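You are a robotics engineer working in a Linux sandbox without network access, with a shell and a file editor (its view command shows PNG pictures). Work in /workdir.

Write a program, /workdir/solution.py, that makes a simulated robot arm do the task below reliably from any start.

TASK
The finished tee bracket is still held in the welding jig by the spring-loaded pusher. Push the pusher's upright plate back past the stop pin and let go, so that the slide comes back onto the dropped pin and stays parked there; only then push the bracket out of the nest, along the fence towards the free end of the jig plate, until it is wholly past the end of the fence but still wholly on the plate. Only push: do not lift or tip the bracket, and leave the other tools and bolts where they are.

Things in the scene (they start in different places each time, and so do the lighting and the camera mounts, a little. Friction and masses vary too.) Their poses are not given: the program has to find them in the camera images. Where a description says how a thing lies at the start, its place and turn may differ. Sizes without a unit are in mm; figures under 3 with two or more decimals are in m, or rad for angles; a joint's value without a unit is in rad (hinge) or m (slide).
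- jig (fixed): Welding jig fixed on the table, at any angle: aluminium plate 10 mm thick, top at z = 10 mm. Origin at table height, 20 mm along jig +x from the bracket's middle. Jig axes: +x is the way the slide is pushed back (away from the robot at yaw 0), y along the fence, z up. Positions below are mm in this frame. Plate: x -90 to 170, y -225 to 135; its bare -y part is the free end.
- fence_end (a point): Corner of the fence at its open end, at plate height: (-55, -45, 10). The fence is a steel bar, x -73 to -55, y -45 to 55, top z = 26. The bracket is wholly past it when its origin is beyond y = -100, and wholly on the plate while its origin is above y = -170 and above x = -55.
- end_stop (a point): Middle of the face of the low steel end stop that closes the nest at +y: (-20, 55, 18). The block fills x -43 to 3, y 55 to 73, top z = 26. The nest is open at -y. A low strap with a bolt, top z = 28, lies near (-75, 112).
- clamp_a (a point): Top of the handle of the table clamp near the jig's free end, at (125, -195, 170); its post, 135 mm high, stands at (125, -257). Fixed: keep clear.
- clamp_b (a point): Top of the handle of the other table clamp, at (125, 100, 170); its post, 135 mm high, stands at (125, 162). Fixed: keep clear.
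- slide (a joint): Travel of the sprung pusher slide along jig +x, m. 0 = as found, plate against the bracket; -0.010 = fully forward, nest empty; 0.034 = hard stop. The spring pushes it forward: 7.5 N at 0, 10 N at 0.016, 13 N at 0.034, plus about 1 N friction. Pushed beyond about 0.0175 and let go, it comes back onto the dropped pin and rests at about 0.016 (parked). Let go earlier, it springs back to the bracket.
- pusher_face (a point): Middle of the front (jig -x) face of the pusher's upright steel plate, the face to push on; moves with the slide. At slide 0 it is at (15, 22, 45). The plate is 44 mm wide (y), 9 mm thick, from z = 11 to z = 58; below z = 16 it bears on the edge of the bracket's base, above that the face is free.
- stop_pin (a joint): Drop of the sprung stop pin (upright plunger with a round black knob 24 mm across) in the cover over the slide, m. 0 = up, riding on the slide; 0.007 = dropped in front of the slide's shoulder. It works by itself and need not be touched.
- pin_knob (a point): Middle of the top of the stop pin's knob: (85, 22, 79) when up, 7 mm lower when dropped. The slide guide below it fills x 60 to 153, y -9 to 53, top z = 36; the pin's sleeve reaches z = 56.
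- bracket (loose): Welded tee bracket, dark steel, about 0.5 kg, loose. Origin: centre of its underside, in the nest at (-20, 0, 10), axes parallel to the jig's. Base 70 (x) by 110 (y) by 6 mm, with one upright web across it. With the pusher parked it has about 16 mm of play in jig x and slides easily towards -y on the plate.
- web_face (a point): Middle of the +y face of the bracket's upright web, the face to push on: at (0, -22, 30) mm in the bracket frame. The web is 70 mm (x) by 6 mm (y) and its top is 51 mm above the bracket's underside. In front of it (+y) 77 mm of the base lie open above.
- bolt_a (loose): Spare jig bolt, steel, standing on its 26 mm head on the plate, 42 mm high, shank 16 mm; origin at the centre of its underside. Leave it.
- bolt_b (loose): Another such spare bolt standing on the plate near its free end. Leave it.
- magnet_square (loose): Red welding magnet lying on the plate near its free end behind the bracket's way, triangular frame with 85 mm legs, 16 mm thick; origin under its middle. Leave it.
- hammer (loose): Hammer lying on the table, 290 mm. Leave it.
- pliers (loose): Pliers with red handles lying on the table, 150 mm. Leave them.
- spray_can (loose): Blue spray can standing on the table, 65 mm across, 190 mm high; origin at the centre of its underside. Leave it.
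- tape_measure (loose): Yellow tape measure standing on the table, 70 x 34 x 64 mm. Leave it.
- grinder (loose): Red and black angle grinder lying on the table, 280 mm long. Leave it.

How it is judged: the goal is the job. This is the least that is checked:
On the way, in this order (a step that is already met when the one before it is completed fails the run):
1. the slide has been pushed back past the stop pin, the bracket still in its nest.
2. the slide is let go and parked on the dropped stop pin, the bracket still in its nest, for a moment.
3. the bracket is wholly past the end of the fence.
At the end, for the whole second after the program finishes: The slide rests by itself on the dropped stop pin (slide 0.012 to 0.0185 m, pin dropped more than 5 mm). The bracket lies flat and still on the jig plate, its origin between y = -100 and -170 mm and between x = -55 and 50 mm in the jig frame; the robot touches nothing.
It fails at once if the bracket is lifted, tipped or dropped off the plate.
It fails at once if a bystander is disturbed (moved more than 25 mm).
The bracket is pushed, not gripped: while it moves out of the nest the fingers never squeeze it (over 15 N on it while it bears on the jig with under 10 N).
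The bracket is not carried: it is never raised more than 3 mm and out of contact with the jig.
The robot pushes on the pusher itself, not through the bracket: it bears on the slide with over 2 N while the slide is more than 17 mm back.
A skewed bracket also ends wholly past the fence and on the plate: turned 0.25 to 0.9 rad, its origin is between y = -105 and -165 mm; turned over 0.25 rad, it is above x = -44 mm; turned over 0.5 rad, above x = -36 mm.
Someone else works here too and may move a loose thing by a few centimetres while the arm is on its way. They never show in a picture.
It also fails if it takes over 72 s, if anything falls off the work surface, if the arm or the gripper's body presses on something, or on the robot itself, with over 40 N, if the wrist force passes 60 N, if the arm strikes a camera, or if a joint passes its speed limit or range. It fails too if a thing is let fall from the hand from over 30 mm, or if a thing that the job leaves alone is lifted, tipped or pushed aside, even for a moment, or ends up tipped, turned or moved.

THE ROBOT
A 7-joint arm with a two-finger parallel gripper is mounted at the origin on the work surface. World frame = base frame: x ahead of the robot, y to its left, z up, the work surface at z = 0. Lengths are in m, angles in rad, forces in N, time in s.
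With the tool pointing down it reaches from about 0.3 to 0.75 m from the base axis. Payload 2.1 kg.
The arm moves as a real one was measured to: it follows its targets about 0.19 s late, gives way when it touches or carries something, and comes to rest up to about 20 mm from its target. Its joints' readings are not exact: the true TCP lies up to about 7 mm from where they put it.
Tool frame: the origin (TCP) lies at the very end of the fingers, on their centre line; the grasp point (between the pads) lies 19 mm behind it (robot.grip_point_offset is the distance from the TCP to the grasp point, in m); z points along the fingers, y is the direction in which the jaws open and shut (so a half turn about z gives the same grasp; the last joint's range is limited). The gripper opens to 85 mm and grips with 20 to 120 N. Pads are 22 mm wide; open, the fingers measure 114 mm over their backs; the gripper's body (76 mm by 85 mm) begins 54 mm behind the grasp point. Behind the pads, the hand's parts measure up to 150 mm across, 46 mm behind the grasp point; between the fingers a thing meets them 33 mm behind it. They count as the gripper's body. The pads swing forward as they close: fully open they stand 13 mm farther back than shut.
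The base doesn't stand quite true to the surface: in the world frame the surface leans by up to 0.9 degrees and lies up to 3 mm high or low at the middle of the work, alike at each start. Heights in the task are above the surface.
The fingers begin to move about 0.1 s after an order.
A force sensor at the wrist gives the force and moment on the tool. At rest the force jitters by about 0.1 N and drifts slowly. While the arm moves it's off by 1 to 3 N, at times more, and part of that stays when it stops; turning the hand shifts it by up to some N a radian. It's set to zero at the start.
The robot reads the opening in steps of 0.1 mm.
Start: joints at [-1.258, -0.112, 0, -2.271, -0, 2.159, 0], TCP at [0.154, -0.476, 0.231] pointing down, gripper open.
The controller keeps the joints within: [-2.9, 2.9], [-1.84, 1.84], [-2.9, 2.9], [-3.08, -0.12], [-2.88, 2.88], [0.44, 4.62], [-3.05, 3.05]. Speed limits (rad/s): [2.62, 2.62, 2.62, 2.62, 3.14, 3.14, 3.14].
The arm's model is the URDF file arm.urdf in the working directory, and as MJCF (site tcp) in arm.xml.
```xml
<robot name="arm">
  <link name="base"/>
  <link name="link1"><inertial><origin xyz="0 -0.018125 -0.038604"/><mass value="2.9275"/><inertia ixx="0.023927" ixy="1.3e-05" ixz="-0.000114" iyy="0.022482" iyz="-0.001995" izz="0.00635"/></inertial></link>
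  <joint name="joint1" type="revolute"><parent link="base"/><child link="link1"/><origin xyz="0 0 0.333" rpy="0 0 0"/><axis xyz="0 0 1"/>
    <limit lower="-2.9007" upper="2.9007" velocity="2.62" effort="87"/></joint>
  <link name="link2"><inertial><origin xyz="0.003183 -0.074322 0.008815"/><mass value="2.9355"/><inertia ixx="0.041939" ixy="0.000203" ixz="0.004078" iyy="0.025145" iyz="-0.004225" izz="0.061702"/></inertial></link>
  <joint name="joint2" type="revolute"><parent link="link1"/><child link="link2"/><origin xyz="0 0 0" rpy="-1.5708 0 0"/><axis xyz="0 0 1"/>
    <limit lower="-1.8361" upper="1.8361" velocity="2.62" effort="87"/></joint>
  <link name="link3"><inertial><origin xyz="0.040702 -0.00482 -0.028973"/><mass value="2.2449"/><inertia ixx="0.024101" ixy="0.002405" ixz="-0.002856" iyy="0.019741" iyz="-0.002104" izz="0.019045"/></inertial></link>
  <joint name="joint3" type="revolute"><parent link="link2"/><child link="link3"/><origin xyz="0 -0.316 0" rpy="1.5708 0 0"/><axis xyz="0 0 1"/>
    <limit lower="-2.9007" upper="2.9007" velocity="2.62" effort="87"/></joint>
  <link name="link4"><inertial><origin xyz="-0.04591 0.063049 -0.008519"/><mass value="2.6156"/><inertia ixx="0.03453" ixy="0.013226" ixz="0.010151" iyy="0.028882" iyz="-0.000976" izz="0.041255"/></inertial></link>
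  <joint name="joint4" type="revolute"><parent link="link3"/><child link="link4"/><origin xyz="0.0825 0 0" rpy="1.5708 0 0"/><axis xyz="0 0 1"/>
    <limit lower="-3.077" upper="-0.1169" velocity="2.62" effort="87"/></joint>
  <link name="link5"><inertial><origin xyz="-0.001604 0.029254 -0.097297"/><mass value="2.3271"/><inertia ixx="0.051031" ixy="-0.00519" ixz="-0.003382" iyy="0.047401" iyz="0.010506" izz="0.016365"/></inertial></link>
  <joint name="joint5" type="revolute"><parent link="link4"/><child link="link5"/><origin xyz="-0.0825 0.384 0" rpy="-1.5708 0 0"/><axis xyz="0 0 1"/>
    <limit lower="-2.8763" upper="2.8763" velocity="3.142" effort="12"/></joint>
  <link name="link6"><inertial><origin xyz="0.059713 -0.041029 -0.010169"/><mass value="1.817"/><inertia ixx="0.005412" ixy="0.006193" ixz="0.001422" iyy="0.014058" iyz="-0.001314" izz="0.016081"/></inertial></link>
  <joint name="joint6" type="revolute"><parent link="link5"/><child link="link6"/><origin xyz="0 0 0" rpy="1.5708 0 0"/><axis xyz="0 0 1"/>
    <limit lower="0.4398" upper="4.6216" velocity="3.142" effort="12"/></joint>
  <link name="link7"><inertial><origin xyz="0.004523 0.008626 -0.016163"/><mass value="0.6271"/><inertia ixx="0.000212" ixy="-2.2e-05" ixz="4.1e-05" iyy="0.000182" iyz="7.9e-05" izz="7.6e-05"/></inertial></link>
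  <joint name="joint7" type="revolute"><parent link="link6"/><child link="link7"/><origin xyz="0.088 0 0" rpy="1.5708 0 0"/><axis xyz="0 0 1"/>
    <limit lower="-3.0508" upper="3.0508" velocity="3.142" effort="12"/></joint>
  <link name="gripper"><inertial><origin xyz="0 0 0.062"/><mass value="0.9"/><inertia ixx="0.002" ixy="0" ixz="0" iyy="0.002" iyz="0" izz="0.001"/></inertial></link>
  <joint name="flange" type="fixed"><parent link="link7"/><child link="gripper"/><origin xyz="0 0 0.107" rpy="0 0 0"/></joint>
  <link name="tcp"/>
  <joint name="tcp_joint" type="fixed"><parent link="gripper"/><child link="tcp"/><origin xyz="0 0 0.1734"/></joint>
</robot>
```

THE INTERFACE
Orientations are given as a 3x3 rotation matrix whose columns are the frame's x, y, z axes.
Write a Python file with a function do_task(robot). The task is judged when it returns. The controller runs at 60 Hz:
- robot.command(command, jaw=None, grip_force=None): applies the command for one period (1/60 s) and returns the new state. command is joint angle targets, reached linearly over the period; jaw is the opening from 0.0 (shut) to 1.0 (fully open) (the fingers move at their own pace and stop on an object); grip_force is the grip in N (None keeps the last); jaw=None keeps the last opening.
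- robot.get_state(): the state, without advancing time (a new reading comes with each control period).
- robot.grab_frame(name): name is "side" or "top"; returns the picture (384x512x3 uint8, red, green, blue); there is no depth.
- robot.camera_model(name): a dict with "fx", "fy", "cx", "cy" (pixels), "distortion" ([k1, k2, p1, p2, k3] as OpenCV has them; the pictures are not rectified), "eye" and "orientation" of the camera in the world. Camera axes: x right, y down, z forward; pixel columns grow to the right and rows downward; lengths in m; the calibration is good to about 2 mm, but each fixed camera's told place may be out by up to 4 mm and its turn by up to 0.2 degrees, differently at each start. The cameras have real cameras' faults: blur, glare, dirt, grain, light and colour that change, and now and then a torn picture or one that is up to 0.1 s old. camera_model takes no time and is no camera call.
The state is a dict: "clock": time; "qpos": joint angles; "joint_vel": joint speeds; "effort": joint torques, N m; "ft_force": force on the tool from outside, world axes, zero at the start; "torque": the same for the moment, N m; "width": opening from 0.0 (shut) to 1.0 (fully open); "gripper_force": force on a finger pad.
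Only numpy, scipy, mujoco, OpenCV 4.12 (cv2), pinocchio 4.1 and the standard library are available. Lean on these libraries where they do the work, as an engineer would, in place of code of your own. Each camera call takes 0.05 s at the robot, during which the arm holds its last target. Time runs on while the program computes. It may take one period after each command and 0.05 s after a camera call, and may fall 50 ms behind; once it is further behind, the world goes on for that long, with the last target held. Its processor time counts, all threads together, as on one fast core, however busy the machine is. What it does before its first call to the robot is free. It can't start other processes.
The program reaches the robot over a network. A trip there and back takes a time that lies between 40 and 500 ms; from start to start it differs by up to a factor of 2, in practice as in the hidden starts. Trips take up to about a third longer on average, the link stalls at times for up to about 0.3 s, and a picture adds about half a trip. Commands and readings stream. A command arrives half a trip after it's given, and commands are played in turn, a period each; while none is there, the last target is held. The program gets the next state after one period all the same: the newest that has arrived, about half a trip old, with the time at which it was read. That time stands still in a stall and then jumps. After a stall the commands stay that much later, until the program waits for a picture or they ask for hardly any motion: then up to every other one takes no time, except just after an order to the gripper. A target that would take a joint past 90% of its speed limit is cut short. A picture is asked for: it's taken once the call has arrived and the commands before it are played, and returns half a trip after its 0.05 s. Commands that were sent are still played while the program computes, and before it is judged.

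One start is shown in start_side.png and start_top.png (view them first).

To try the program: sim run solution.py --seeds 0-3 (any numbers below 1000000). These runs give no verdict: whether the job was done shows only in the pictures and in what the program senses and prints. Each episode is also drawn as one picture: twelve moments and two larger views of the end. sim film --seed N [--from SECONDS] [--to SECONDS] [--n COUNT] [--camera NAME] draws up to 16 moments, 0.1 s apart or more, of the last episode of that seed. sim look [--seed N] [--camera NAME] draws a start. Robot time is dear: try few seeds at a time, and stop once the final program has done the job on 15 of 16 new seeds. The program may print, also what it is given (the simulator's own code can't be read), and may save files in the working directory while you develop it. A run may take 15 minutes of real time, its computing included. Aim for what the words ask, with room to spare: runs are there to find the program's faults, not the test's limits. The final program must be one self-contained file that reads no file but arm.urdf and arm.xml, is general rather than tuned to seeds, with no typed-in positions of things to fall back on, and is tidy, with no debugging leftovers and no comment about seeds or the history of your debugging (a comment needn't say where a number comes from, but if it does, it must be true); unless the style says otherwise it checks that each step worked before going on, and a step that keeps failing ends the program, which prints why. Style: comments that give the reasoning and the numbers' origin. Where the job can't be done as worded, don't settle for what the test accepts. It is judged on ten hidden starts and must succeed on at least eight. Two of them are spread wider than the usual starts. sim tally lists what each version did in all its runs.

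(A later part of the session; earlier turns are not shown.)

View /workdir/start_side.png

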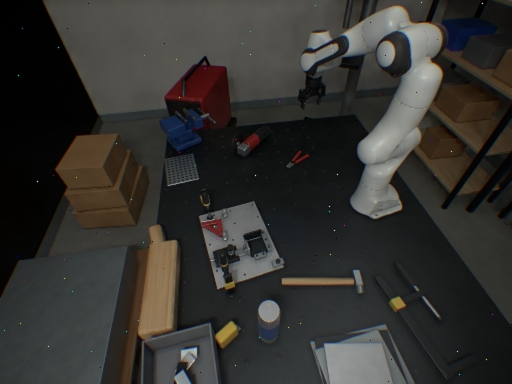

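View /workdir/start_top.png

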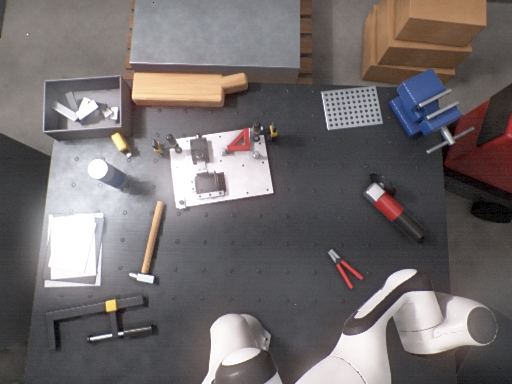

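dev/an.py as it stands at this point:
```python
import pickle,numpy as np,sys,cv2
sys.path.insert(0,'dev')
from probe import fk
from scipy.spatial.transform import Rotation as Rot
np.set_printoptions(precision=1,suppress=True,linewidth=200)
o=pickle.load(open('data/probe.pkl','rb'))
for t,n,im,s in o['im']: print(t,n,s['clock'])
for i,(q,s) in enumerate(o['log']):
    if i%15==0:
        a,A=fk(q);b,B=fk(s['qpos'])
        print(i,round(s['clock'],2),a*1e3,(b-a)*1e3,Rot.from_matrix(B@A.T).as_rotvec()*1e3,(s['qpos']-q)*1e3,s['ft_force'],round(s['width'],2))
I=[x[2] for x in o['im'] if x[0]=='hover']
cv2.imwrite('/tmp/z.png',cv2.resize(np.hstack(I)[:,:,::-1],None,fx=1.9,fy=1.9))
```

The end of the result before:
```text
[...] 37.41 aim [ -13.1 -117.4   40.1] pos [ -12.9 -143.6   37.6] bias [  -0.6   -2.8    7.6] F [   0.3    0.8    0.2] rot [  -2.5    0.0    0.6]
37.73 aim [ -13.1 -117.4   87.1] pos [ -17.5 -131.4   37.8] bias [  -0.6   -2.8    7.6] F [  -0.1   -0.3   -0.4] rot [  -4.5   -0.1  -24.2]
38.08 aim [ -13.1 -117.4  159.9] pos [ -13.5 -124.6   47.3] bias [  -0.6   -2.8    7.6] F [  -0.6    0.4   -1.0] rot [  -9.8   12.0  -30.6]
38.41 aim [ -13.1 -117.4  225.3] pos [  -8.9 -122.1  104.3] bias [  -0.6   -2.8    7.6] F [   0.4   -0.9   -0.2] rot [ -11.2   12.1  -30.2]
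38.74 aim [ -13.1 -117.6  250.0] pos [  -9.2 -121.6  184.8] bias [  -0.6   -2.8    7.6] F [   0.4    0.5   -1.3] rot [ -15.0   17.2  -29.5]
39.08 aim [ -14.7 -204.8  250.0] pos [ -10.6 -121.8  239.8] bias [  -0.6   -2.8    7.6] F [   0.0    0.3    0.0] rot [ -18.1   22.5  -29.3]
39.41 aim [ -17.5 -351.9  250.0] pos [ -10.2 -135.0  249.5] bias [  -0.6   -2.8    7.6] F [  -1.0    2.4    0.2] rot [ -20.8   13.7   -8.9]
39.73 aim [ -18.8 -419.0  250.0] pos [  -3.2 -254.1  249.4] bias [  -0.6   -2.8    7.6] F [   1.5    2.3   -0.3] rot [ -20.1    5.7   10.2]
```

```bash
cd /workdir; cat > dev/fit.py <<'E'
import pickle,numpy as np,sys,mujoco
from scipy.optimize import least_squares
np.set_printoptions(precision=2,suppress=True,linewidth=200)
m=mujoco.MjModel.from_xml_path('arm.xml'); d=mujoco.MjData(m)
L=[(x[0],x[1]) for f in ['data/probe.pkl','data/run_14789179028.pkl'] for x in pickle.load(open(f,'rb'))['log']]
C=np.array([x[0] for x in L]);Q=np.array([x[1]['qpos'] for x in L]);V=np.array([x[1]['joint_vel'] for x in L]);E=np.array([x[1]['effort'] for x in L]);F=np.array([x[1]['ft_force'] for x in L])
J=[];G=[]
for q in Q:
    d.qpos[:]=q;mujoco.mj_forward(m,d);j=np.zeros((6,7));mujoco.mj_jacSite(m,d,j[:3],j[3:],0);J.append(j);G.append(d.qfrc_bias.copy())
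J=np.array(J);G=np.array(G)
from scipy.ndimage import uniform_filter1d as uf
Vs=uf(V,9,axis=0)
# effort less gravity, by direction of motion, in free air
for j in range(7):
    ok=(np.linalg.norm(F,axis=1)<2)&(abs(Vs[:,j])<.15)
    print(j,[ (round(np.median((E-G)[ok&(s*Vs[:,j]>.01),j]),2),int((ok&(s*Vs[:,j]>.01)).sum())) for s in(1,-1)])
Kq=np.diag([40,30,50,25,35,25,10.])
for kx in(400,750):
  for off in (0,0.1734):
    Jf=J.copy(); Jf[:,0]-=off*J[:,4]*-1*-1*-1; Jf[:,1]-=off*J[:,3]   # point above the tcp, tool down
    K=Kq+np.einsum('nij,i,nik->njk',Jf,np.array([kx]*3+[15]*3),Jf)
    n=13; e=np.roll(C,n,0)-Q; T=np.einsum('njk,nk->nj',K,e-0.17*Vs)
    ok=(np.linalg.norm(F,axis=1)<2)&(abs(Vs).max(1)<.15)
    print(kx,off)
    for s in(1,-1):
        print('  ',np.array([np.median(T[ok&(s*Vs[:,j]>.012),j]) for j in range(7)]),np.array([np.subtract(*np.percentile(T[ok&(s*Vs[:,j]>.012),j],[80,20])) for j in range(7)]))
E
python dev/fit.py; sim film --seed 0 --from 14 --to 36 --n 4 --camera side
```

```text
0 [(np.float64(0.9), 267), (np.float64(-1.24), 454)]
1 [(np.float64(-0.4), 576), (np.float64(-2.76), 587)]
2 [(np.float64(1.13), 237), (np.float64(-0.27), 186)]
3 [(np.float64(1.96), 342), (np.float64(-0.1), 746)]
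4 [(np.float64(0.65), 180), (np.float64(-0.9), 145)]
5 [(np.float64(0.6), 1041), (np.float64(-0.85), 220)]
6 [(np.float64(0.54), 341), (np.float64(-0.54), 506)]
400 0
   [ 0.4  -0.55  0.71  2.5   0.59  0.92  0.54] [1.3  0.86 0.79 1.26 0.17 0.71 0.03]
   [-2.26 -2.75 -0.82 -0.25 -0.91 -1.22 -0.63] [0.96 1.29 0.4  1.16 0.18 0.55 0.09]
400 0.1734
   [ 0.66 -0.25  0.99  2.11  0.64  0.63  0.54] [1.37 0.69 0.78 0.51 0.08 0.12 0.03]
   [-2.41 -2.93 -0.42 -0.42 -0.86 -0.91 -0.63] [1.41 1.43 0.76 0.98 0.06 0.34 0.09]
750 0
   [ 1.01 -1.14  1.14  4.17  0.51  1.18  0.54] [1.92 1.79 1.87 1.98 0.4  1.25 0.03]
   [-3.61 -3.78 -1.56 -0.03 -0.95 -0.92 -0.63] [1.42 1.81 0.66 1.74 0.26 1.25 0.09]
750 0.1734
   [ 1.4  -0.48  1.48  3.56  0.64  0.67  0.54] [2.04 1.35 1.43 0.9  0.1  0.22 0.04]
   [-3.94 -4.26 -1.17 -0.32 -0.86 -0.53 -0.63] [2.24 2.08 1.38 1.46 0.04 0.42 0.09]
picture: /workdir/pics/part_0_0.png
```

View /workdir/pics/part_0_0.png

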